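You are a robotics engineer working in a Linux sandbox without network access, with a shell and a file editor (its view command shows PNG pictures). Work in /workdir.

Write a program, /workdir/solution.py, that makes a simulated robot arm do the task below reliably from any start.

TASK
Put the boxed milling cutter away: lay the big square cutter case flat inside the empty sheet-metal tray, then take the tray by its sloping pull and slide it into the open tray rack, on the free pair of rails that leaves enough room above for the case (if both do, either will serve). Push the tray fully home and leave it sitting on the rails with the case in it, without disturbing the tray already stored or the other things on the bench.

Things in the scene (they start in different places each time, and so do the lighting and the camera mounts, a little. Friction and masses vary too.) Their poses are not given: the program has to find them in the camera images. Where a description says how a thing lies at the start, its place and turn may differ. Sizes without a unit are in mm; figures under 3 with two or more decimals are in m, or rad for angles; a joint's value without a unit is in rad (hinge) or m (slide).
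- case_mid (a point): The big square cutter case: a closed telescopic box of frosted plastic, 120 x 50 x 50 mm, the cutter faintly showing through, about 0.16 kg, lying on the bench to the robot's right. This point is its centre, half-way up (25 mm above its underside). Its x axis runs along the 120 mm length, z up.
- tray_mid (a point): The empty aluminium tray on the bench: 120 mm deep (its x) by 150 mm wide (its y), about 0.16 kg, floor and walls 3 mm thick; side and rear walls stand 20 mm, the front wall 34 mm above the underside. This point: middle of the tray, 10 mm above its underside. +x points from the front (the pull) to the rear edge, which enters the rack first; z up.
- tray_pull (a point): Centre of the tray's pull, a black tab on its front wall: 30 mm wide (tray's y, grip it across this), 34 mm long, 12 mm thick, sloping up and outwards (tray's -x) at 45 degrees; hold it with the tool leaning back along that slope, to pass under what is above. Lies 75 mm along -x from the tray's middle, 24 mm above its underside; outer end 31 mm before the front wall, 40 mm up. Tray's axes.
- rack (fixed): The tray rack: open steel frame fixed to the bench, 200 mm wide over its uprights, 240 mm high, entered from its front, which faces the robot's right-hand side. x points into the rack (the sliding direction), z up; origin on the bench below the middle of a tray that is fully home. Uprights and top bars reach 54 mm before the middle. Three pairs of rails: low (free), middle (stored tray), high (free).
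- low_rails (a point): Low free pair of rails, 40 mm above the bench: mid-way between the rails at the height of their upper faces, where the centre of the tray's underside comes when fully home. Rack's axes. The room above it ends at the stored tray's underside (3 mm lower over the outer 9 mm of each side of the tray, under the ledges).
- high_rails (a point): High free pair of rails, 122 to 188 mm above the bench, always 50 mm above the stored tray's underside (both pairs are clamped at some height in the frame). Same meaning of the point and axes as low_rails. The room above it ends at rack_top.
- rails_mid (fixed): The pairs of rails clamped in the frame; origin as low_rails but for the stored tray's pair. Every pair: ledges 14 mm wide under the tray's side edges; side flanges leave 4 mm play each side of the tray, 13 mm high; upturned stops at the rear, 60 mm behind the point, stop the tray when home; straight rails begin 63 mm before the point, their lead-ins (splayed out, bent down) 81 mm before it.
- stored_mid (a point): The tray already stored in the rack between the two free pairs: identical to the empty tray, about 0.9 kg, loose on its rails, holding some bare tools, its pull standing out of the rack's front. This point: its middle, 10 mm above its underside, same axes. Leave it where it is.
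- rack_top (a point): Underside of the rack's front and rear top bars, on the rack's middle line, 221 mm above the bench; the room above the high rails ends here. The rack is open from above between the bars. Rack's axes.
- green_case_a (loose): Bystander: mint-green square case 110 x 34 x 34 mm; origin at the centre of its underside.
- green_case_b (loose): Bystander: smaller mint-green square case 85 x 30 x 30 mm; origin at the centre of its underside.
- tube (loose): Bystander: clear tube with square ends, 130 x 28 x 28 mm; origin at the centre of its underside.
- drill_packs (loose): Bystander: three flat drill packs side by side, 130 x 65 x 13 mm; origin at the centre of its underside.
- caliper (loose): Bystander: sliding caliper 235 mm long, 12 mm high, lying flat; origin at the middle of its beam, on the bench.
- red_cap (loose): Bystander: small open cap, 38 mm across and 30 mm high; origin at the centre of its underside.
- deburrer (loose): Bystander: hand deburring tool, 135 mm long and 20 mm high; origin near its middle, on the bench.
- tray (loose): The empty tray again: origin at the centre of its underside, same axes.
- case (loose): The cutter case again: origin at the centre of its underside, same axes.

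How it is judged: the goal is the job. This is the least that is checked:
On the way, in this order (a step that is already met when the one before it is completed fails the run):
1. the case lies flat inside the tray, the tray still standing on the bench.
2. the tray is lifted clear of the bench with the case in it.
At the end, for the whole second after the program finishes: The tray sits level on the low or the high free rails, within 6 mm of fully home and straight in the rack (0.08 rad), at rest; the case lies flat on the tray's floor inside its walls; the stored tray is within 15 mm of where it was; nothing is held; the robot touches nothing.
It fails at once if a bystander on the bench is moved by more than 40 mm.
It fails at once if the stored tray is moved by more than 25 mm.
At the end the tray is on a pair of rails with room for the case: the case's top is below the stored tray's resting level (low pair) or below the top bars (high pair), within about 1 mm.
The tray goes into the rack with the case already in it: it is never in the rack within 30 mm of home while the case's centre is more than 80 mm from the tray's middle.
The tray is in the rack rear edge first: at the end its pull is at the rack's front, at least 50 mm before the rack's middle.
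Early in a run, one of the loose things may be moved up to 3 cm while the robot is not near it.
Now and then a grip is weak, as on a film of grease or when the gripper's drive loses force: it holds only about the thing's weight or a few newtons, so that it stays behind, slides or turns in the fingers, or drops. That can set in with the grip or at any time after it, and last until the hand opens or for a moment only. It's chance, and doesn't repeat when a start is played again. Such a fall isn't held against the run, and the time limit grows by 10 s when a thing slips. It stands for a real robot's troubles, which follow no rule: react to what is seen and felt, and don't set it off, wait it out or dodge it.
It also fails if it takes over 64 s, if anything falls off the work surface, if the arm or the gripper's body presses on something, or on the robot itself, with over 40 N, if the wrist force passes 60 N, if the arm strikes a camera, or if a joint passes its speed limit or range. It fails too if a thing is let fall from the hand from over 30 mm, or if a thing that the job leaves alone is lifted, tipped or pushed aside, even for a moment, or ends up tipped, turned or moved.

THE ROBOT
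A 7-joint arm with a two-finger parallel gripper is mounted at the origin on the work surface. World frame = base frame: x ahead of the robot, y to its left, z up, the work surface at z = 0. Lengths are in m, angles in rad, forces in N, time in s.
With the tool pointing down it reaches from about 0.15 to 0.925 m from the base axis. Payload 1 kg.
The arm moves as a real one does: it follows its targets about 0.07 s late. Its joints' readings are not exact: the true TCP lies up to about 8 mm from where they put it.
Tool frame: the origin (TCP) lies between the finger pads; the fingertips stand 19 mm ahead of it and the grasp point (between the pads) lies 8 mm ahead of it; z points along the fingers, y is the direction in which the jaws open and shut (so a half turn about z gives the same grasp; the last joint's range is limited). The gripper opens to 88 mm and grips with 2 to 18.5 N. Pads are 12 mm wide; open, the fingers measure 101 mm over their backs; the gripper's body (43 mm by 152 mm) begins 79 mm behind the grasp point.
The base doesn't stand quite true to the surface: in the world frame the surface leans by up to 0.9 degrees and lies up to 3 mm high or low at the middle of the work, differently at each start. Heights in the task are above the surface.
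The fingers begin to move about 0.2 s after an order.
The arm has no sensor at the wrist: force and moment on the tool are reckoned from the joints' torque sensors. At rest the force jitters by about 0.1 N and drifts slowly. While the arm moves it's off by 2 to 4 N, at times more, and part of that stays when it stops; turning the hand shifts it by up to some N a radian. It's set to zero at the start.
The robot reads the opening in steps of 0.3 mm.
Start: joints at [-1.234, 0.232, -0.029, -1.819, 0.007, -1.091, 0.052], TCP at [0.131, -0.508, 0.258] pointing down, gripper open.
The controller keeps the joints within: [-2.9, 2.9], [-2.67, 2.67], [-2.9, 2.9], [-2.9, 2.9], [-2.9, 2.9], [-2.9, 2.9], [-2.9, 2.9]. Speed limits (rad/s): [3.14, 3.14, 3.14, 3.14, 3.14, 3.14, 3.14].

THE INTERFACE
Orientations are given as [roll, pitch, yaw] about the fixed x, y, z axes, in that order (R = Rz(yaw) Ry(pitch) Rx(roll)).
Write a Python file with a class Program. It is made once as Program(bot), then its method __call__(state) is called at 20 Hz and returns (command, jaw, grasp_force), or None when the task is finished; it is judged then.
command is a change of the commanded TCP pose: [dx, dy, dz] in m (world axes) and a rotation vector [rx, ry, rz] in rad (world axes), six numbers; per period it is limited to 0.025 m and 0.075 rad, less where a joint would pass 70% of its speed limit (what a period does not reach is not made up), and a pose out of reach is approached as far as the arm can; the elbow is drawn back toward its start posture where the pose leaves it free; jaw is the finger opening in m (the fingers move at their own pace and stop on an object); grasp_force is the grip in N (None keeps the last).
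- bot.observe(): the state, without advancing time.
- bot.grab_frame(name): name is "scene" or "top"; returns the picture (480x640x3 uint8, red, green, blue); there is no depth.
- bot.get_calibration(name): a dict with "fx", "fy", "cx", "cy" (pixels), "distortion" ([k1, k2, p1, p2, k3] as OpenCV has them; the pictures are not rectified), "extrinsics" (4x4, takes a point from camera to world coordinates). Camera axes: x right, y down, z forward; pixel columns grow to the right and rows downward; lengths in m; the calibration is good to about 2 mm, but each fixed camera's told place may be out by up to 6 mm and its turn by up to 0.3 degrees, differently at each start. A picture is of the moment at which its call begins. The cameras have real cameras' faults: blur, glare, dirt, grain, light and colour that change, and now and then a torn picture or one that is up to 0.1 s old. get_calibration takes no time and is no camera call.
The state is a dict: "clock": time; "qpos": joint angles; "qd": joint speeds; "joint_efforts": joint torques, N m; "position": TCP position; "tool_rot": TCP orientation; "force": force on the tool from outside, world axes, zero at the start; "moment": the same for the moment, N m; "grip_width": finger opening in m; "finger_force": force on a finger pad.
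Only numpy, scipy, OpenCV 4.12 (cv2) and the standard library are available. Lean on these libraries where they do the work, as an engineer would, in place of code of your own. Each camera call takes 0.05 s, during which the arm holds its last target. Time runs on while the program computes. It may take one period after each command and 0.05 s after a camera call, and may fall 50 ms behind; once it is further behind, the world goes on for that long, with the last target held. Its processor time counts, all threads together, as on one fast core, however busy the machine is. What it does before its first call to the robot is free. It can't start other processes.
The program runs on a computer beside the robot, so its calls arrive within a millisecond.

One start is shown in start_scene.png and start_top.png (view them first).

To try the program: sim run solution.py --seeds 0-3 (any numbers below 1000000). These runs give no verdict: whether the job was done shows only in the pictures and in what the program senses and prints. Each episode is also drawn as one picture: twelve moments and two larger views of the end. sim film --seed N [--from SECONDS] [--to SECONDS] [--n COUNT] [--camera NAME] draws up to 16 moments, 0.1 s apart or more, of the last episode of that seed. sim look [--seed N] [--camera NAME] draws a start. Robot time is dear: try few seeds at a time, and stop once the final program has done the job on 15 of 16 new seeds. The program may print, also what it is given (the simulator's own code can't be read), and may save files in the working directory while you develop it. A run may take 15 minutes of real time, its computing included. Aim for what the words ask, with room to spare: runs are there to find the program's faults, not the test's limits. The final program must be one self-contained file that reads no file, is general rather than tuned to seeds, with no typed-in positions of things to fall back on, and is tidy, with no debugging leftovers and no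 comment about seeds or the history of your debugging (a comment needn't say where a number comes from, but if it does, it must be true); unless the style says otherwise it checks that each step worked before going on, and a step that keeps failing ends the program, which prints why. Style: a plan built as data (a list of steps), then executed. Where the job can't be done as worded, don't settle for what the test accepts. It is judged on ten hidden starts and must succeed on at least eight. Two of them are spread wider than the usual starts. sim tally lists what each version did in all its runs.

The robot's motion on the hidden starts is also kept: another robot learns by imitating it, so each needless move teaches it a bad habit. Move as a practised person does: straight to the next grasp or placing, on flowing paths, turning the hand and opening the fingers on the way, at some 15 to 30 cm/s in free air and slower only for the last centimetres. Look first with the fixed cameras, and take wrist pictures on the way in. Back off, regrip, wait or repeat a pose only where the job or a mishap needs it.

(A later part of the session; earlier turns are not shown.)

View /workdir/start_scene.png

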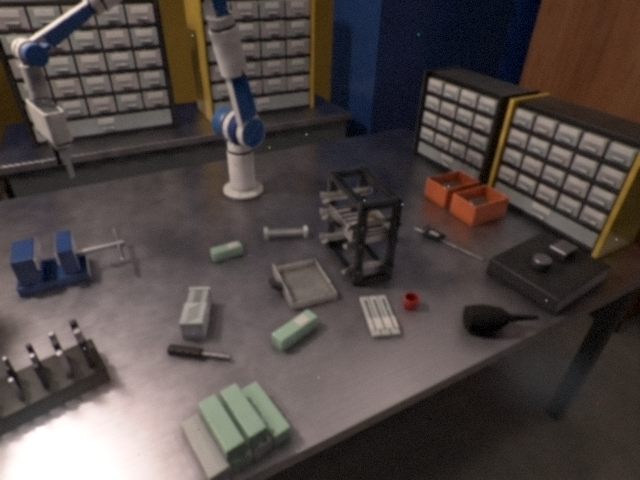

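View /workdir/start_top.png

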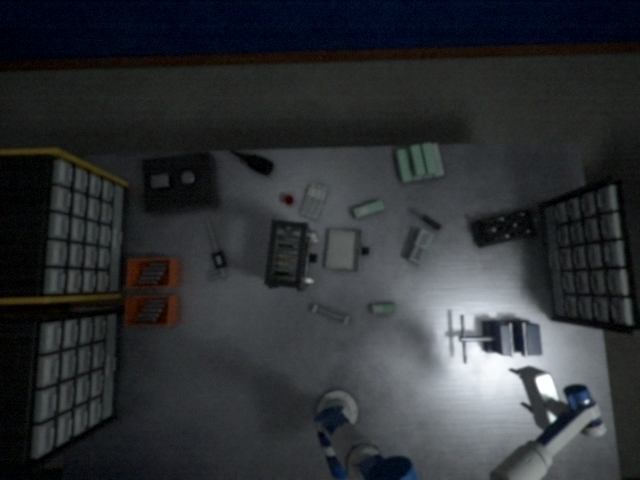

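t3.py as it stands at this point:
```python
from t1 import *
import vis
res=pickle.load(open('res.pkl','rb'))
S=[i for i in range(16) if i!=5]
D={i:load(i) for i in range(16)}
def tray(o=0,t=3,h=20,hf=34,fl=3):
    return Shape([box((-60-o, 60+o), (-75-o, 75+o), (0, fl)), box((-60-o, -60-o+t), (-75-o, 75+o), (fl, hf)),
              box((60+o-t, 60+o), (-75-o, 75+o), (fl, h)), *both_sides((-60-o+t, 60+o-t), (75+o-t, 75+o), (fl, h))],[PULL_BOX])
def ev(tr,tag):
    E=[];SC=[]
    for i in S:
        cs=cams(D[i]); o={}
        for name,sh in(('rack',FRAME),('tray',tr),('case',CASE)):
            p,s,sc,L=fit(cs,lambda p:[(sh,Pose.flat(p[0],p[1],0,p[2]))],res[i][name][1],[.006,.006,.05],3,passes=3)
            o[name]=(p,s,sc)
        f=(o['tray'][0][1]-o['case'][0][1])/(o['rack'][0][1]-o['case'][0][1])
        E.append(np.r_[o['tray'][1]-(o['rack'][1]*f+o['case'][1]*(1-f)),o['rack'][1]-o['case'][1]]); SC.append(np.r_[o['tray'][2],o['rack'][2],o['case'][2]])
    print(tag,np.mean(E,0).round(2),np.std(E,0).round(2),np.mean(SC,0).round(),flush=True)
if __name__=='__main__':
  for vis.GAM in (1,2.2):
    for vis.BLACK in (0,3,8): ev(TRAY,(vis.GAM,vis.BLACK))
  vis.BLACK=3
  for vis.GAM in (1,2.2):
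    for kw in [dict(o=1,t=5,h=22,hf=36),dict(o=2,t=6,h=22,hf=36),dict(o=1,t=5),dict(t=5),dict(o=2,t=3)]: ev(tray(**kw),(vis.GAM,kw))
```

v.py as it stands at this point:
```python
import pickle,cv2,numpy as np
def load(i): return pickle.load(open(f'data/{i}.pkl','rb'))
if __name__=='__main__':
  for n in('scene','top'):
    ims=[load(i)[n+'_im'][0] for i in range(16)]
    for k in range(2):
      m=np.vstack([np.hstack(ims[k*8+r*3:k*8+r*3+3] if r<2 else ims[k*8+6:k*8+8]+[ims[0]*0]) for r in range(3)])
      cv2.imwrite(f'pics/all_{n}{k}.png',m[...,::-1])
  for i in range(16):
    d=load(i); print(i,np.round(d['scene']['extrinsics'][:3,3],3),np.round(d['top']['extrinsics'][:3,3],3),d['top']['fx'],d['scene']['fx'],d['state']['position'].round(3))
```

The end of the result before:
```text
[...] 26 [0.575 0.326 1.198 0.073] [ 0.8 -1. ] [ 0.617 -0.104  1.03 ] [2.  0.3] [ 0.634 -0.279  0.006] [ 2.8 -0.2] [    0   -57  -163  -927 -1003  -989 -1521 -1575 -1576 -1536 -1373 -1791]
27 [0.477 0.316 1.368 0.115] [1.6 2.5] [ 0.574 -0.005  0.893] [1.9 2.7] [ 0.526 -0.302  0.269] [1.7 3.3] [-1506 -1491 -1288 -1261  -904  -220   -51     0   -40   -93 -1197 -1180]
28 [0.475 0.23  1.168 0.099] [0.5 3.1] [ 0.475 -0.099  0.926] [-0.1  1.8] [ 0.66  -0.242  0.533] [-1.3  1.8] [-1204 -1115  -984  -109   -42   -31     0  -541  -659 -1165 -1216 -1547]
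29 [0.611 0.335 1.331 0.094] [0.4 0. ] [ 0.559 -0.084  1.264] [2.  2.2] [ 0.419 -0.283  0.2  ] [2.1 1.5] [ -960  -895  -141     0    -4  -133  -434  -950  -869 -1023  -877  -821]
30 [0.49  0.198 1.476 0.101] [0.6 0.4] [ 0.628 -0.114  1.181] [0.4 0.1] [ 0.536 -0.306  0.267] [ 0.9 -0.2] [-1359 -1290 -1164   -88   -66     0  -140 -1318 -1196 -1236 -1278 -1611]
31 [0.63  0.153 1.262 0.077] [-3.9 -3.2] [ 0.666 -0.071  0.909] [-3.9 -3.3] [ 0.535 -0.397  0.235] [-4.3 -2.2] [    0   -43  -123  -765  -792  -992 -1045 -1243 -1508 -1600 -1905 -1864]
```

```bash
cd /workdir; export OMP_NUM_THREADS=1 OPENBLAS_NUM_THREADS=1
cat > t14.py <<'E'
from t3 import *
from multiprocessing import Pool
ref=pickle.load(open('ref2.pkl','rb')); S=[i for i in range(32) if i!=22]; D={i:load(i) for i in S}
np.set_printoptions(linewidth=250,suppress=True)
def ev(a):
    kw,g=a
    for k,v in {**dict(BLACK=6,GAM=1,REG=.3,NS=4,PRE=.7,EDGE_BLUR=1.3),**g}.items(): setattr(vis,k,v)
    o,t,h,fl,st=[kw.get(k,v) for k,v in dict(o=0,t=3,h=20,fl=3,st=.035).items()]; hf=h+14
    tr=Shape([box((-60-o, 60+o), (-75-o, 75+o), (0, fl)), box((-60-o, -60-o+t), (-75-o, 75+o), (fl, hf)),
              box((60+o-t, 60+o), (-75-o, 75+o), (fl, h)), *both_sides((-60-o+t, 60+o-t), (75+o-t, 75+o), (fl, h))],[PULL_BOX],stretch=st)
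    if kw.get('pull'): tr=Shape([box((-60, -57), (-22, 22), (27, 34))],[PULL_BOX],spacing=.004)
    T=[]
    for i in S:
        cs=cams(D[i]); t,s=ref[i]['tray']; cs[1].centre=cs[1].centre+s; P=Pose.flat(t[0],t[1],0,t[2]); out=[]
        pl=lambda p:[(tr,P*Pose(PULL_CENTRE)*Pose.flat(p[0],p[1],0,p[2])*Pose(-PULL_CENTRE))]
        for k in (0,1):
            p=fit(cs[k:k+1],pl,[.002,-.002,0],[.006,.006,.001 if kw.get('pull') else .05],.01,passes=3)[0]; out+=[p[0]*1e3,p[1]*1e3,p[2]*57]
        T.append(out)
    return a,np.mean(T,0).round(1),np.std(T,0).round(1)
if __name__=='__main__':
  A=[(k,{}) for k in [{},dict(o=1,t=4,h=21),dict(o=1.5,t=5,h=21.5),dict(t=6),dict(t=9),dict(st=.08),dict(st=.2),dict(fl=5),dict(pull=1)]]
  A+=[({},g) for g in[dict(BLACK=0),dict(BLACK=15),dict(GAM=2.2),dict(GAM=.3),dict(REG=.1),dict(REG=.03),dict(REG=1),dict(NS=10),dict(NS=2),dict(PRE=.4),dict(EDGE_BLUR=.9),dict(EDGE_BLUR=.7),dict(EDGE_BLUR=1.7)]]
  A+=[(dict(pull=1),g) for g in[dict(NS=15),dict(NS=15,GAM=.2),dict(NS=15,GAM=.2,BLACK=30),dict(GAM=.2,BLACK=30)]]
  with Pool(4) as p:
    for r in p.imap(ev,A): print(*r[1:],r[0])
E
python3 t14.py
```

```text
[-1.1 -0.2 -1.1  0.3 -1.2 -1.1] [1.4 1.  1.8 1.4 2.7 1.6] ({}, {})
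[-0.8 -0.3 -0.9  0.6 -1.5 -0.9] [1.4 1.  1.7 1.2 1.9 1.6] ({'o': 1, 't': 4, 'h': 21}, {})
[-0.5 -0.1 -0.3  1.  -1.9 -0.9] [1.4 1.2 1.8 1.4 1.4 1.4] ({'o': 1.5, 't': 5, 'h': 21.5}, {})
[-0.4 -0.  -0.6  0.3 -1.3 -1. ] [3.7 1.3 1.7 1.  1.3 1.3] ({'t': 6}, {})
[ 0.8 -0.1 -0.7  0.1 -0.8 -0.8] [3.8 1.2 1.1 1.2 1.6 1.2] ({'t': 9}, {})
[-0.6 -0.3 -0.9  0.4 -1.4 -1.4] [1.8 1.1 1.9 1.5 2.6 1.7] ({'st': 0.08}, {})
[-0.2 -0.3 -0.9  0.6 -1.3 -0.8] [1.8 1.  2.5 1.6 2.1 3.3] ({'st': 0.2}, {})
[-1.1 -0.2 -1.2  0.3 -1.1 -1. ] [1.4 1.  1.8 1.5 2.8 1.4] ({'fl': 5}, {})
[-0.3  0.   0.  -2.2  1.2  0. ] [1.3 0.6 0.  3.9 3.3 0. ] ({'pull': 1}, {})
[-3.7 -1.3 -0.8 -0.5 -3.1 -0.4] [2.7 2.9 1.2 2.7 5.1 1.1] ({}, {'BLACK': 0})
[-0.2 -0.1 -1.1  1.  -1.6 -1.1] [0.8 0.7 2.  1.3 1.8 2.3] ({}, {'BLACK': 15})
[-1.8 -0.5 -1.2 -0.2 -0.6 -1. ] [1.2 0.9 1.9 1.1 2.3 1.6] ({}, {'GAM': 2.2})
[-0.7 -0.2 -1.1  0.9 -1.9 -0.9] [1.9 1.3 1.7 2.1 3.3 1.5] ({}, {'GAM': 0.3})
[-1.  -0.2 -1.   0.3 -1.1 -1.1] [1.5 1.1 1.7 1.4 2.4 1.7] ({}, {'REG': 0.1})
[-1.  -0.2 -0.8  0.3 -1.2 -1.1] [1.6 1.2 1.9 1.4 2.3 1.6] ({}, {'REG': 0.03})
[-1.1 -0.2 -1.4  0.4 -1.3 -1.1] [1.3 0.9 1.9 1.5 2.7 1.6] ({}, {'REG': 1})
[-1.2 -0.2 -1.2  0.1 -1.1 -1.1] [1.5 1.  1.8 1.4 2.7 2. ] ({}, {'NS': 10})
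[-0.7 -0.3 -1.   0.5 -1.7 -1.1] [1.6 0.9 1.8 1.4 2.5 1.6] ({}, {'NS': 2})
[-0.9 -0.1 -1.   0.2 -0.6 -0.7] [1.4 1.1 1.8 1.5 2.3 1.6] ({}, {'PRE': 0.4})
[-1.1 -0.2 -1.4  0.1 -1.2 -1.1] [1.7 1.1 1.9 1.3 2.6 1.7] ({}, {'EDGE_BLUR': 0.9})
[-1.5 -0.2 -1.4  0.1 -1.1 -1.2] [1.6 1.1 1.9 1.3 2.6 1.7] ({}, {'EDGE_BLUR': 0.7})
[-1.1 -0.2 -1.   0.4 -1.5 -1.2] [1.4 1.1 1.7 1.5 2.8 1.6] ({}, {'EDGE_BLUR': 1.7})
[-0.7  0.1 -0.  -1.7  1.6  0. ] [2.  0.8 0.  5.1 3.6 0. ] ({'pull': 1}, {'NS': 15})
[-0.2  0.2  0.  -3.1  2.   0. ] [3.1 1.2 0.  4.9 4.6 0. ] ({'pull': 1}, {'NS': 15, 'GAM': 0.2})
[ 2.2  0.5  0.  -3.5  2.2  0. ] [2.  1.2 0.  5.3 5.6 0. ] ({'pull': 1}, {'NS': 15, 'GAM': 0.2, 'BLACK': 30})
[ 2.   0.4  0.  -2.6  0.8  0. ] [1.8 1.  0.  5.8 6.3 0. ] ({'pull': 1}, {'GAM': 0.2, 'BLACK': 30})
```

```bash
cd /workdir; export OMP_NUM_THREADS=1 OPENBLAS_NUM_THREADS=1
cat > p1.py <<'E'
"""Lay the cutter case in the tray, then slide the tray into the rack.

Things are found by fitting box models to the edges in both fixed cameras. The gripper's
body is fitted the same way, which ties the arm's readings to what the cameras see.
The job itself is the list PLAN at the end of this file.
"""
from collections import Counter, deque, namedtuple

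import cv2
import numpy as np
from scipy.spatial.transform import Rotation

cv2.setNumThreads(1)
MM = 1e-3
ALONG, ACROSS, UP = np.eye(3)


# ---------------------------------------------------------------- geometry

def turn(axis, angle):
    return cv2.Rodrigues(np.asarray(axis, float) * angle)[0]


def nearest_half_turn(angle, reference):
    return reference + (angle - reference + np.pi / 2) % np.pi - np.pi / 2


class Pose:
    """A rigid placement: position p and rotation matrix R. Calling it maps points."""

    def __init__(self, p=(0, 0, 0), R=np.eye(3)):
        self.p, self.R = np.array(p, float), np.array(R, float)

    @classmethod
    def flat(cls, x, y, z, yaw):
        return cls((x, y, z), turn(UP, yaw))

    @property
    def yaw(self):
        return np.arctan2(self.R[1, 0], self.R[0, 0])

    def __call__(self, points):
        return np.asarray(points) @ self.R.T + self.p

    def __mul__(self, other):
        return Pose(self(other.p), self.R @ other.R)

    def inv(self):
        return Pose(-self.p @ self.R, self.R.T)

    def moved(self, shift):
        return Pose(self.p + shift, self.R)


def box(x, y, z, R=np.eye(3)):
    """A box from its extents in mm, turned by R about its centre."""
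    lo, hi = np.sort([x, y, z], axis=1).T * MM
    return (lo + hi) / 2, (hi - lo) / 2, R


def both_sides(x, y, z):
    return [box(x, y, z), box(x, -np.array(y), z)]


class Shape:
    """A solid made of boxes (some of them black), with points sampled along its creases."""

    def __init__(self, boxes, black=(), spacing=7 * MM, stretch=35 * MM):
        every = [*boxes, *black]
        self.centre, self.half, self.axes = (np.array(v) for v in zip(*every))
        signs = np.array([(-1, -1), (-1, 1), (1, -1), (1, 1)])
        samples, count = [], 0
        for k, (centre, half, R) in enumerate(every):
            for a in np.flatnonzero(half > 4 * MM):
                others = [(a + 1) % 3, (a + 2) % 3]
                sides = R.T[others]
                n, stretches = (int(np.ceil(2 * half[a] / size)) for size in (spacing, stretch))
                t = (np.arange(n) + 0.5) / n
                for sign in signs:
                    line = centre + (sign * half[others]) @ sides + np.outer(2 * t - 1, half[a] * R[:, a])
                    solid_around = self._inside(line[:, None] + 0.2 * MM * signs @ sides).sum(1)
                    black_faces = sign[:, None] * sides * (k >= len(boxes))
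                    samples += [(line[i], R[:, a] * 2 * half[a] / n, count + int(t[i] * stretches), black_faces)
                                for i in np.flatnonzero(solid_around % 2)]
                    count += stretches
        self.points, self.along, self.stretch, self.black_faces = (np.array(v) for v in zip(*samples))

    def _local(self, points):
        flat = self.axes.transpose(1, 0, 2).reshape(3, -1)
        local = (points @ flat).reshape(points.shape[:-1] + self.centre.shape)
        return local - np.einsum("bi,bij->bj", self.centre, self.axes)

    def _inside(self, points):
        return (np.abs(self._local(points)) < self.half).all(-1).any(-1)

    def hides(self, points, eye):
        """Which points have this solid between them and the eye (all in its own frame)."""
        start = self._local(points).astype(np.float32)
        ray = self._local(eye).astype(np.float32) - start + np.float32(1e-9)
        half = (self.half - 0.1 * MM).astype(np.float32)
        mid, reach = -start / ray, half / np.abs(ray)
        near, far = mid - reach, mid + reach
        enter = np.maximum(np.maximum(near[..., 0], near[..., 1]), near[..., 2])
        leave = np.minimum(np.minimum(far[..., 0], far[..., 1]), far[..., 2])
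        return ((enter < leave) & (leave > 0)).any(1)


# ---------------------------------------------------------------- the things, as they look (mm)

def rails(height):
    return (both_sides((-78, 63), (66, 82), (height - 3, height))
            + both_sides((-78, 63), (79, 82), (height, height + 13)))


PULL_BOX = box((-92, -58), (-15, 15), (18, 30), turn(ACROSS, np.pi / 4))
TRAY_BOXES = [box((-60, 60), (-75, 75), (0, 3)), box((-60, -55), (-75, 75), (3, 34)),
              box((55, 60), (-75, 75), (3, 20)), *both_sides((-55, 55), (70, 75), (3, 20))]
FRAME_BOXES = [part for x in ((-54, -36), (36, 54)) for part in both_sides(x, (84, 100), (0, 236))]
for level in ((4, 16), (221, 236)):
    FRAME_BOXES += [*both_sides((-36, 36), (84, 100), level),
                    box((-54, -36), (-84, 84), level), box((36, 54), (-84, 84), level)]

CASE = Shape([box((-60, 60), (-24.5, 24.5), (0, 50))], spacing=5 * MM)
TRAY = Shape(TRAY_BOXES, [PULL_BOX])
FRAME = Shape(FRAME_BOXES + rails(40), spacing=9 * MM)
STORED = Shape(TRAY_BOXES + rails(0) + rails(50), [PULL_BOX], spacing=9 * MM)
GRIPPER = Shape([box((-21.5, 21.5), (-75.5, 75.5), (-147, -77)),
                 box((-15.5, 15.5), (-69.5, 69.5), (-147.5, -147))], spacing=5 * MM)
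WRIST = Shape([box((-20, 20), (-20, 20), (-260, -148))])

PULL = np.array([-75, 0, 24]) * MM
TRAY_FLOOR = 3 * MM
CASE_HEIGHT = 50 * MM
LOW_RAILS = 40 * MM
HIGH_RAILS_OVER_STORED = 50 * MM
RACK_TOP = 221 * MM


# ---------------------------------------------------------------- fitting models to pictures

class Camera:
    """A fixed camera and the contrast-normalised gradients of its latest picture."""

    def __init__(self, name, calibration, black_weight):
        self.name, self.black_weight = name, black_weight
        self.focal = np.array([calibration["fx"], calibration["fy"]])
        self.centre = np.array([calibration["cx"], calibration["cy"]])
        self.radial = np.asarray(calibration["distortion"])[[0, 1, 4]]
        T = np.asarray(calibration["extrinsics"])
        self.pose = Pose(T[:3, 3], T[:3, :3])
        self.colour = self.gradient = None

    def project(self, points):
        local = (points - self.pose.p) @ self.pose.R
        xy = local[..., :2] / local[..., 2:]
        r2 = xy[..., :1] ** 2 + xy[..., 1:] ** 2
        k1, k2, k3 = self.radial
        return xy * (1 + r2 * (k1 + r2 * (k2 + r2 * k3))) * self.focal + self.centre

    def load(self, picture):
        self.colour = np.float32(picture)
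        grey = cv2.GaussianBlur(cv2.cvtColor(self.colour, cv2.COLOR_RGB2GRAY), (0, 0), 0.7)
        gx, gy = (cv2.Sobel(grey, -1, i, 1 - i, scale=1 / 8) for i in (1, 0))
        energy = gx * gx + gy * gy
        grain = 6 * np.median(energy[::8, ::8]) + 1e-3
        scale = 1 / np.sqrt(cv2.GaussianBlur(energy, (0, 0), 4) + grain)
        self.gradient = cv2.merge([gx * scale, gy * scale])


def sample(image, pixels, how=cv2.INTER_LINEAR):
    return cv2.remap(image, pixels.astype(np.float32), None, how)


class EdgeView:
    """The evidence one camera gives for a model's edges, as a function of small pose changes.

    Every stretch of visible edge has an unknown contrast. The score is the part of the
    picture's gradient that the best contrasts explain, so it holds under any lighting;
    only the outline of a black part is expected to be darker inside.
    """

    STEP, REACH, BLUR, NUDGE = 0.125, 7, 1.3, 1e-4
    OFFSETS = np.arange(-REACH, REACH + STEP, STEP)

    def __init__(self, camera, place, params, others):
        bodies = place(params)
        nudged = [place(params + self.NUDGE * e) for e in np.eye(len(params))]
        eye, seen = camera.pose.p, []
        for k, (shape, pose) in enumerate(bodies):
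            world = pose(shape.points)
            keep = np.arange(len(world))
            for solid, at in [*bodies[k:], *bodies[:k], *others]:
                back = at.inv()
                keep = keep[~solid.hides(back(world[keep]), back(eye))]
            faces = shape.black_faces[keep] @ pose.R.T
            on_outline = (faces * (eye - world[keep])[:, None]).sum(-1).prod(1) < 0
            seen.append((world[keep], shape.along[keep] @ pose.R.T, shape.stretch[keep] + 10000 * k,
                         faces.sum(1) * on_outline[:, None],
                         np.stack([other[k][1](shape.points[keep]) for other in nudged], axis=1)))
        points, along, stretch, outward, moved = map(np.concatenate, zip(*seen))

        self.pixels = pixels = camera.project(points)
        normal = (camera.project(points + along) - pixels)[:, ::-1] * (1, -1)
        length = np.linalg.norm(normal, axis=1) + 1e-9
        normal /= length[:, None]
        member = (stretch == np.unique(stretch)[:, None]) * length
        member = member[member.sum(1) > 2].astype(np.float32)
        self.length = member.sum()
        if not self.length:
            return
        mean = member / member.sum(1, keepdims=True)
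        motion = ((camera.project(moved) - pixels[:, None]) * normal[:, None]).sum(-1) / self.NUDGE
        self.slope = mean @ np.hstack([motion, normal])
        side = np.sign(((camera.project(points + outward * MM) - pixels) * normal).sum(1))
        self.polarity = camera.black_weight * mean @ side
        p, n = (pixels - pixels.mean(0)).astype(np.float32), normal.astype(np.float32)
        across = sample(camera.gradient, pixels[:, None] + self.OFFSETS[:, None] * n[:, None], cv2.INTER_CUBIC)
        self.profile = member @ (across[..., 0] * n[:, :1] + across[..., 1] * n[:, 1:])
        square = (p * p).sum(1)
        near = np.exp(np.maximum((2 * p @ p.T - square - square[:, None]) / (4 * self.BLUR ** 2), -30))
        overlap = member @ (near * (n @ n.T)) @ member.T / (2 * np.sqrt(np.pi) * self.BLUR)
        self.weight = np.linalg.inv(overlap + np.diag(0.3 * member.sum(1) + 2)).astype(np.float32)

    def score(self, change):
        """Scores for rows of [parameter changes, picture shift in pixels]."""
        if not self.length:
            return np.zeros(len(change))
        at = np.clip((change @ self.slope.T + self.REACH) / self.STEP + 0.5, 0, len(self.OFFSETS) - 1)
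        seen = self.profile.take(at.astype(int) + np.arange(len(self.profile)) * len(self.OFFSETS))
        return ((seen @ self.weight + self.polarity) * seen).sum(1)


Fit = namedtuple("Fit", "params slide score quality")
DRAWS = np.random.default_rng(0).standard_normal((200, 12))
DRAWS = np.vstack([np.zeros(12), DRAWS, -DRAWS])


def fit(cameras, place, guess, spread, slide=(0.8, 0.01), others=(), passes=2):
    """Fit place(params) -> [(shape, pose)] to both pictures by the cross-entropy method.

    The second picture may slide against the first, to allow for the mounts' errors.
    The quality is the score per pixel of visible edge.
    """
    n = len(guess)
    prior, spread = np.r_[guess, 0, 0], np.r_[spread, slide]
    best, width = prior, spread
    masks = [np.r_[np.ones(n), i, i] for i in range(len(cameras))]
    for _ in range(passes):
        origin = np.r_[best[:n], 0, 0]
        views = [EdgeView(camera, place, origin[:n], others) for camera in cameras]
        root = np.diag(width)
        for _ in range(7):
            trials = best + DRAWS[:, :n + 2] @ root.T
            scores = sum(view.score((trials - origin) * mask) for view, mask in zip(views, masks))
            merit = 0.15 * scores - 0.5 * (((trials - prior) / spread) ** 2).sum(1)
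            elite = trials[np.argsort(-merit)[:30]]
            best = elite[:10].mean(0)
            root = np.linalg.cholesky(np.cov(elite.T) + 0.1 * root @ root.T)
        width = 0.4 * spread
    return Fit(best[:n], best[n:], scores[0], scores[0] / (sum(view.length for view in views) + 1))


def best_of(fits):
    return max(fits, key=lambda f: f.score)


GRID = 4 * MM
WORK_AREA = ((0.16, 0.88), (-0.62, 0.60))


def outline_candidates(cameras, rectangles, height, yaws, count, area=WORK_AREA):
    """Places (x, y, yaw) where both cameras see level rectangles (half sizes) at that height."""
    xs, ys = (np.arange(*span, GRID) for span in area)
    grid = np.stack([*np.meshgrid(xs, ys), np.full((len(ys), len(xs)), height)], -1)
    fields = []
    for camera in cameras:
        pixels = camera.project(grid)
        g = sample(camera.gradient, pixels)
        dx, dy = ((g * d).sum(-1) for d in np.gradient(pixels, axis=(1, 0)))
        strength = np.minimum(np.linalg.norm(g, axis=-1), 1.5)
        fields.append((strength * np.exp(2j * np.arctan2(dy, dx))).astype(np.complex64))
    reach = int(np.hypot(*np.max(rectangles, axis=0)) / GRID) + 2
    maps = []
    for yaw in yaws:
        sides = np.zeros((2, 2 * reach + 1, 2 * reach + 1), np.uint8)
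        for a, b in rectangles:
            corners = np.array([(a, b), (a, -b), (-a, -b), (-a, b)]) @ turn(UP, yaw)[:2, :2].T
            corners = np.round((corners / GRID + reach) * 16).astype(int).tolist()
            for i in range(4):
                cv2.line(sides[i % 2], corners[i], corners[(i + 1) % 4], 255, 1, cv2.LINE_AA, 4)
        kernel = (sides[0].astype(np.float32) - sides[1]) / float(sides.sum())
        first, second = (cv2.filter2D((field * np.complex64(np.exp(-2j * yaw))).real, -1, kernel,
                                      borderType=cv2.BORDER_CONSTANT) for field in fields)
        maps.append(first + cv2.dilate(second, np.ones((7, 7), np.uint8)))
    top, which = np.max(maps, axis=0), np.argmax(maps, axis=0)
    found = []
    for _ in range(count):
        row, col = np.unravel_index(top.argmax(), top.shape)
        found.append((xs[col], ys[row], yaws[which[row, col]]))
        cv2.circle(top, (int(col), int(row)), 5, -1.0, -1)
    return found


def around(point, radius):
    return [(c - radius, c + radius) for c in point[:2]]


def standing(shape):
    return lambda p: [(shape, Pose.flat(*p))]


def rack_bodies(p):
    rack = Pose.flat(*p[:4])
    return [(FRAME, rack), (STORED, rack.moved(p[4] * UP))]


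Found = namedtuple("Found", "pose quality")


class Eyes:
    """Finds the things. Poses are in the cameras' frame, whose z is 0 at the rack's foot."""

    def __init__(self, bot):
        self.cameras = [Camera("top", bot.get_calibration("top"), black_weight=14),
                        Camera("scene", bot.get_calibration("scene"), black_weight=4)]

    def find_rack(self):
        """The rack and the stored tray's height. Also brings the two cameras into agreement."""
        def frame(p):
            return [(FRAME, Pose.flat(p[0], p[1], 0, p[2]))]

        def whole(p):
            return rack_bodies((p[0], p[1], 0, p[2], p[3]))

        starts = outline_candidates(self.cameras, [(0.054, 0.1), (0.036, 0.084)], 0.236,
                                    np.radians(np.arange(25, 156, 5)), 6)
        rough = best_of(fit(self.cameras, frame, s, (0.007, 0.007, 0.04), (3, 3), passes=1) for s in starts)
        rough = fit(self.cameras, frame, rough.params, (0.005, 0.005, 0.03), (3, 3))
        self.cameras[1].centre += rough.slide
        spread = (0.002, 0.002, 0.01, 0.004)
        rough = best_of(fit(self.cameras, whole, (*rough.params, h), spread, (0.7, 0.7), passes=1)
                        for h in np.arange(72, 140, 9.5) * MM)
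        fine = fit(self.cameras, whole, rough.params, spread, (0.7, 0.7))
        self.cameras[1].centre += fine.slide
        return Found(whole(fine.params)[0][1], fine.quality), fine.params[3]

    def find_tray(self, others, area=WORK_AREA, yaws=np.radians(np.arange(0, 180, 6))):
        starts = outline_candidates(self.cameras, [(0.059, 0.074)], 0.016, yaws, 4, area)
        rough = best_of(fit(self.cameras, standing(TRAY), (x, y, 0, yaw), (0.007, 0.007, 0.004, 0.05),
                            others=others, passes=1) for x, y, yaw in starts)
        return self.refit(TRAY, Pose.flat(*rough.params), others)

    def find_case(self, others, area=WORK_AREA, base=0.0):
        starts = outline_candidates(self.cameras, [(0.06, 0.024)], base + CASE_HEIGHT,
                                    np.radians(np.arange(-90, 90, 6)), 8, area)
        fits = [fit(self.cameras, standing(CASE), (x, y, base, yaw), (0.007, 0.007, 0.004, 0.06),
                    others=others, passes=1) for x, y, yaw in starts]
        rough = max(fits, key=lambda f: f.score * (not self.is_green(Pose.flat(*f.params))))
        return self.refit(CASE, Pose.flat(*rough.params), others)

    def refit(self, shape, pose, others):
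        """A standing thing's pose, given to a few millimetres."""
        f = fit(self.cameras, standing(shape), (*pose.p, pose.yaw), (0.004, 0.004, 0.003, 0.04), others=others)
        return Found(Pose.flat(*f.params), f.quality)

    def is_green(self, pose):
        """Whether the top of a supposed case is greener than the bench around it."""
        camera = self.cameras[0]
        lid = np.array([(x, y, 40) for x in range(-40, 41, 10) for y in (-8, 0, 8)]) * MM
        rgb = [sample(camera.colour, camera.project(pose(lid * scale))[None])[0] + 1 for scale in (1, (3, 9, 0))]
        on, off = (np.median(2 * c[:, 1] / (c[:, 0] + c[:, 2])) for c in rgb)
        return on > 1.08 * off
E
cat > t15.py <<'E'
from p1 import *
from v import load
import pickle,time,sys
from multiprocessing import Pool
np.set_printoptions(linewidth=250,suppress=True,precision=1)
ref=pickle.load(open('ref2.pkl','rb'))
class B:
    def __init__(s,d): s.get_calibration=d.get
def job(i):
    d=load(i); e=Eyes(B(d)); t=time.process_time()
    for c in e.cameras: c.load(np.median(d[c.name+'_im'][:3],0))
    r,h=e.find_rack(); o=rack_bodies((*r.pose.p,r.pose.yaw,h)); t1=time.process_time(); T=e.find_tray(o); C=e.find_case(o+[(TRAY,T.pose)])
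    out=[]
    for n,f,pt in(('rack',r,(-.06,0,.1)),('tray',T,PULL),('case',C,(0,0,0))):
        p=ref[i][n][0]; P=Pose.flat(p[0],p[1],0,p[2]); out+=[*(P.inv()(f.pose(pt))-pt)*1e3,(f.pose.yaw-p[2])*57]
    out=np.r_[out,(h-ref[i]['rack'][0][3])*1e3]
    print(i,out,'%.2f %.2f %.2f'%(r.quality,T.quality,C.quality),'%.2f %.2f'%(t1-t,time.process_time()-t1),flush=True)
    return out
with Pool(4) as P: R=np.array(P.map(job,range(32),1))
m=np.median(R,0);print(m,np.percentile(abs(R-m),68,axis=0))
E
python3 t15.py | sort -n
```

```text
0 [-0.7 -0.5  0.  -0.  -1.9 -2.  -4.3 -4.7  1.9 -1.8 -4.1 -0.1 -8.3] 0.63 0.98 0.93 0.73 0.39
[-0.2  0.1  0.  -0.   0.1  0.1 -1.2 -0.6 -1.2 -0.1 -3.5 -0.1 -0.3] [0.7 0.6 0.  0.3 1.2 0.9 3.7 1.4 1.6 1.7 5.3 0.8 1.8]
1 [ 0.7  0.6  0.  -0.2  0.2 -0.6 -3.5 -1.3 -1.3 -1.1 -3.4 -0.2  1.9] 0.49 1.21 1.27 0.73 0.39
2 [-0.1 -0.   0.   0.1 -0.9 -2.2 -2.  -3.   0.1 -2.9 -7.6  0.2  1.1] 0.55 1.33 0.88 0.77 0.39
3 [-1.1  0.4  0.   0.1 -0.6  0.2  0.7  1.1  1.5  0.2 -4.2 -0.9  0.2] 0.60 0.90 1.13 0.76 0.39
4 [-0.9 -1.   0.   0.2 -0.2 -0.5 -1.1 -0.6 -0.7 -1.9 -5.3 -0.6 -1.7] 0.56 1.05 1.22 0.72 0.38
5 [  0.4   0.3  -0.   -0.3   0.4   0.7   2.9   0.5 309.4 311.2  -4.6  -8.2  -1.1] 0.65 1.17 0.55 0.69 0.38
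6 [ 0.3 -0.2  0.  -0.2  0.6 -1.7 -0.6 -3.1 -1.1 -0.9 -4.5  0.1 -1. ] 0.74 1.30 1.14 0.67 0.37
7 [-0.5  0.6 -0.  -0.4 -1.  -1.9 -5.3  1.  -5.  -3.  -8.8 -0.5  0.3] 0.52 0.89 0.97 0.72 0.37
8 [-0.9  0.7  0.   0.4 -1.5  0.3 -5.1  0.8 -1.3 -1.2 -3.7  0.6  5.1] 0.47 0.74 1.12 0.72 0.37
9 [-0.8 -1.1  0.   0.  -3.8 -1.8 -3.  -0.1 -2.5 -1.  -6.2 -0.3 -2. ] 0.58 1.13 0.92 0.72 0.37
10 [ -0.4 -13.8   0.   -0.    0.2  -0.7  -1.3  -1.7   0.3   1.5   2.    0.4  -2.2] 0.62 0.94 0.94 0.71 0.38
11 [ 1.2  0.5  0.   0.1  0.4  0.8 -1.3 -3.9 -1.  -0.3 -0.2 -0.2 -2.5] 0.56 1.09 0.94 0.68 0.37
12 [ 0.1 -0.   0.  -0.1  0.4  0.   1.1 -0.2 -3.7  1.4 -0.2 -1.4 -1.6] 0.70 1.23 1.04 0.66 0.38
13 [ 0.2  0.4 -0.  -0.3  0.6  0.9 -1.1 -0.6 -1.2  0.7  1.6 -0.9 -1.5] 0.56 1.26 1.14 0.73 0.38
14 [-0.   0.5  0.  -0.3  0.8  0.4 -8.2 -0.8 -1.4 -0.2 -9.4  1.4 -2.5] 0.56 1.09 0.82 0.67 0.37
15 [-1.2  0.7  0.  -0.1 -1.  -0.1  3.3  1.  -0.1 -0.3 -0.3  0.6  0.9] 0.64 1.07 0.86 0.67 0.38
16 [ 0.4  0.4 -0.   0.3  0.5 -0.5 -2.5 -0.1 -1.3 -1.6 -4.2  0.1  0. ] 0.48 1.29 1.08 0.70 0.37
17 [ 0.3  0.   0.   0.3  0.   0.4 -1.1 -2.8  1.9  2.6  4.9 -0.5 -0.4] 0.52 1.10 0.98 0.70 0.37
18 [-0.6  0.3  0.  -0.4 -2.  -1.2 -6.1 -0.8 -1.2 -3.6 -8.7 -1.6 -4.1] 0.63 0.92 0.95 0.66 0.37
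19 [ 0.2  0.1  0.  -0.1  0.1 -0.6 -2.7 -0.2 -0.3 -1.  -3.7  0.7 -0.8] 0.67 1.20 1.13 0.68 0.37
20 [-0.8  0.4 -0.  -0.1  0.7  1.   0.3 -1.7 -0.1  1.5  6.  -0.8  3.2] 0.53 1.01 1.08 0.68 0.38
21 [ 0.1 -0.4 -0.   0.   2.6  0.9  3.8 -0.1 -3.3  2.6  3.1 -0.9 -1. ] 0.47 1.04 0.56 0.70 0.38
22 [-1.   0.   0.  -0.2  9.3  0.5 -5.1  0.  10.2 16.1  2.3 -0.7  2.2] 0.43 0.68 1.00 0.68 0.37
23 [-0.6 -0.1  0.  -0.1  0.6  1.4 -0.7 -0.5 -0.9  2.5  2.7 -1.   1. ] 0.59 1.09 1.06 0.75 0.38
24 [-0.9  0.4 -0.  -0.2 -1.3  0.5 -5.  -2.  -1.7 -2.2 -5.4  0.5  0.6] 0.60 0.89 0.95 0.66 0.38
25 [ 0.5 -0.7  0.   0.3  1.1  0.5  3.  -0.8 -2.5  0.4  6.8 -0.2 -0.3] 0.48 1.00 0.92 0.69 0.37
26 [-0.3  0.8  0.   0.1 -0.8  1.  -3.  -1.6 -0.   0.9 -0.   0.4  1.5] 0.63 1.07 1.06 0.70 0.37
27 [ 0.4 -0.8  0.   0.4  1.6 -1.  -0.9 -3.4 -1.5 -0.  -5.   0.2 -1.1] 0.51 1.24 1.13 0.72 0.37
28 [-0.8 -0.9  0.   0.1 -1.  -0.7  2.4  0.5 -2.5  0.4  2.5  0.   1.1] 0.60 0.87 1.12 0.69 0.39
29 [ 0.7 15.9  0.  -0.4 -2.2  0.6  2.8  0.2 -6.1  0.5  2.6  0.6 -0. ] 0.53 1.18 0.91 0.79 0.38
30 [-0.5 -0.   0.   0.2 -0.   0.4  0.9 -0.6 -2.9  1.3  0.2  0.6 -0.2] 0.63 1.25 1.03 0.68 0.38
31 [ 0.7 -0.4  0.   0.2  1.4 -1.  -3.  -1.3 -1.5 -1.7 -6.  -0.1 -2.6] 0.60 1.13 1.11 0.71 0.38
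```

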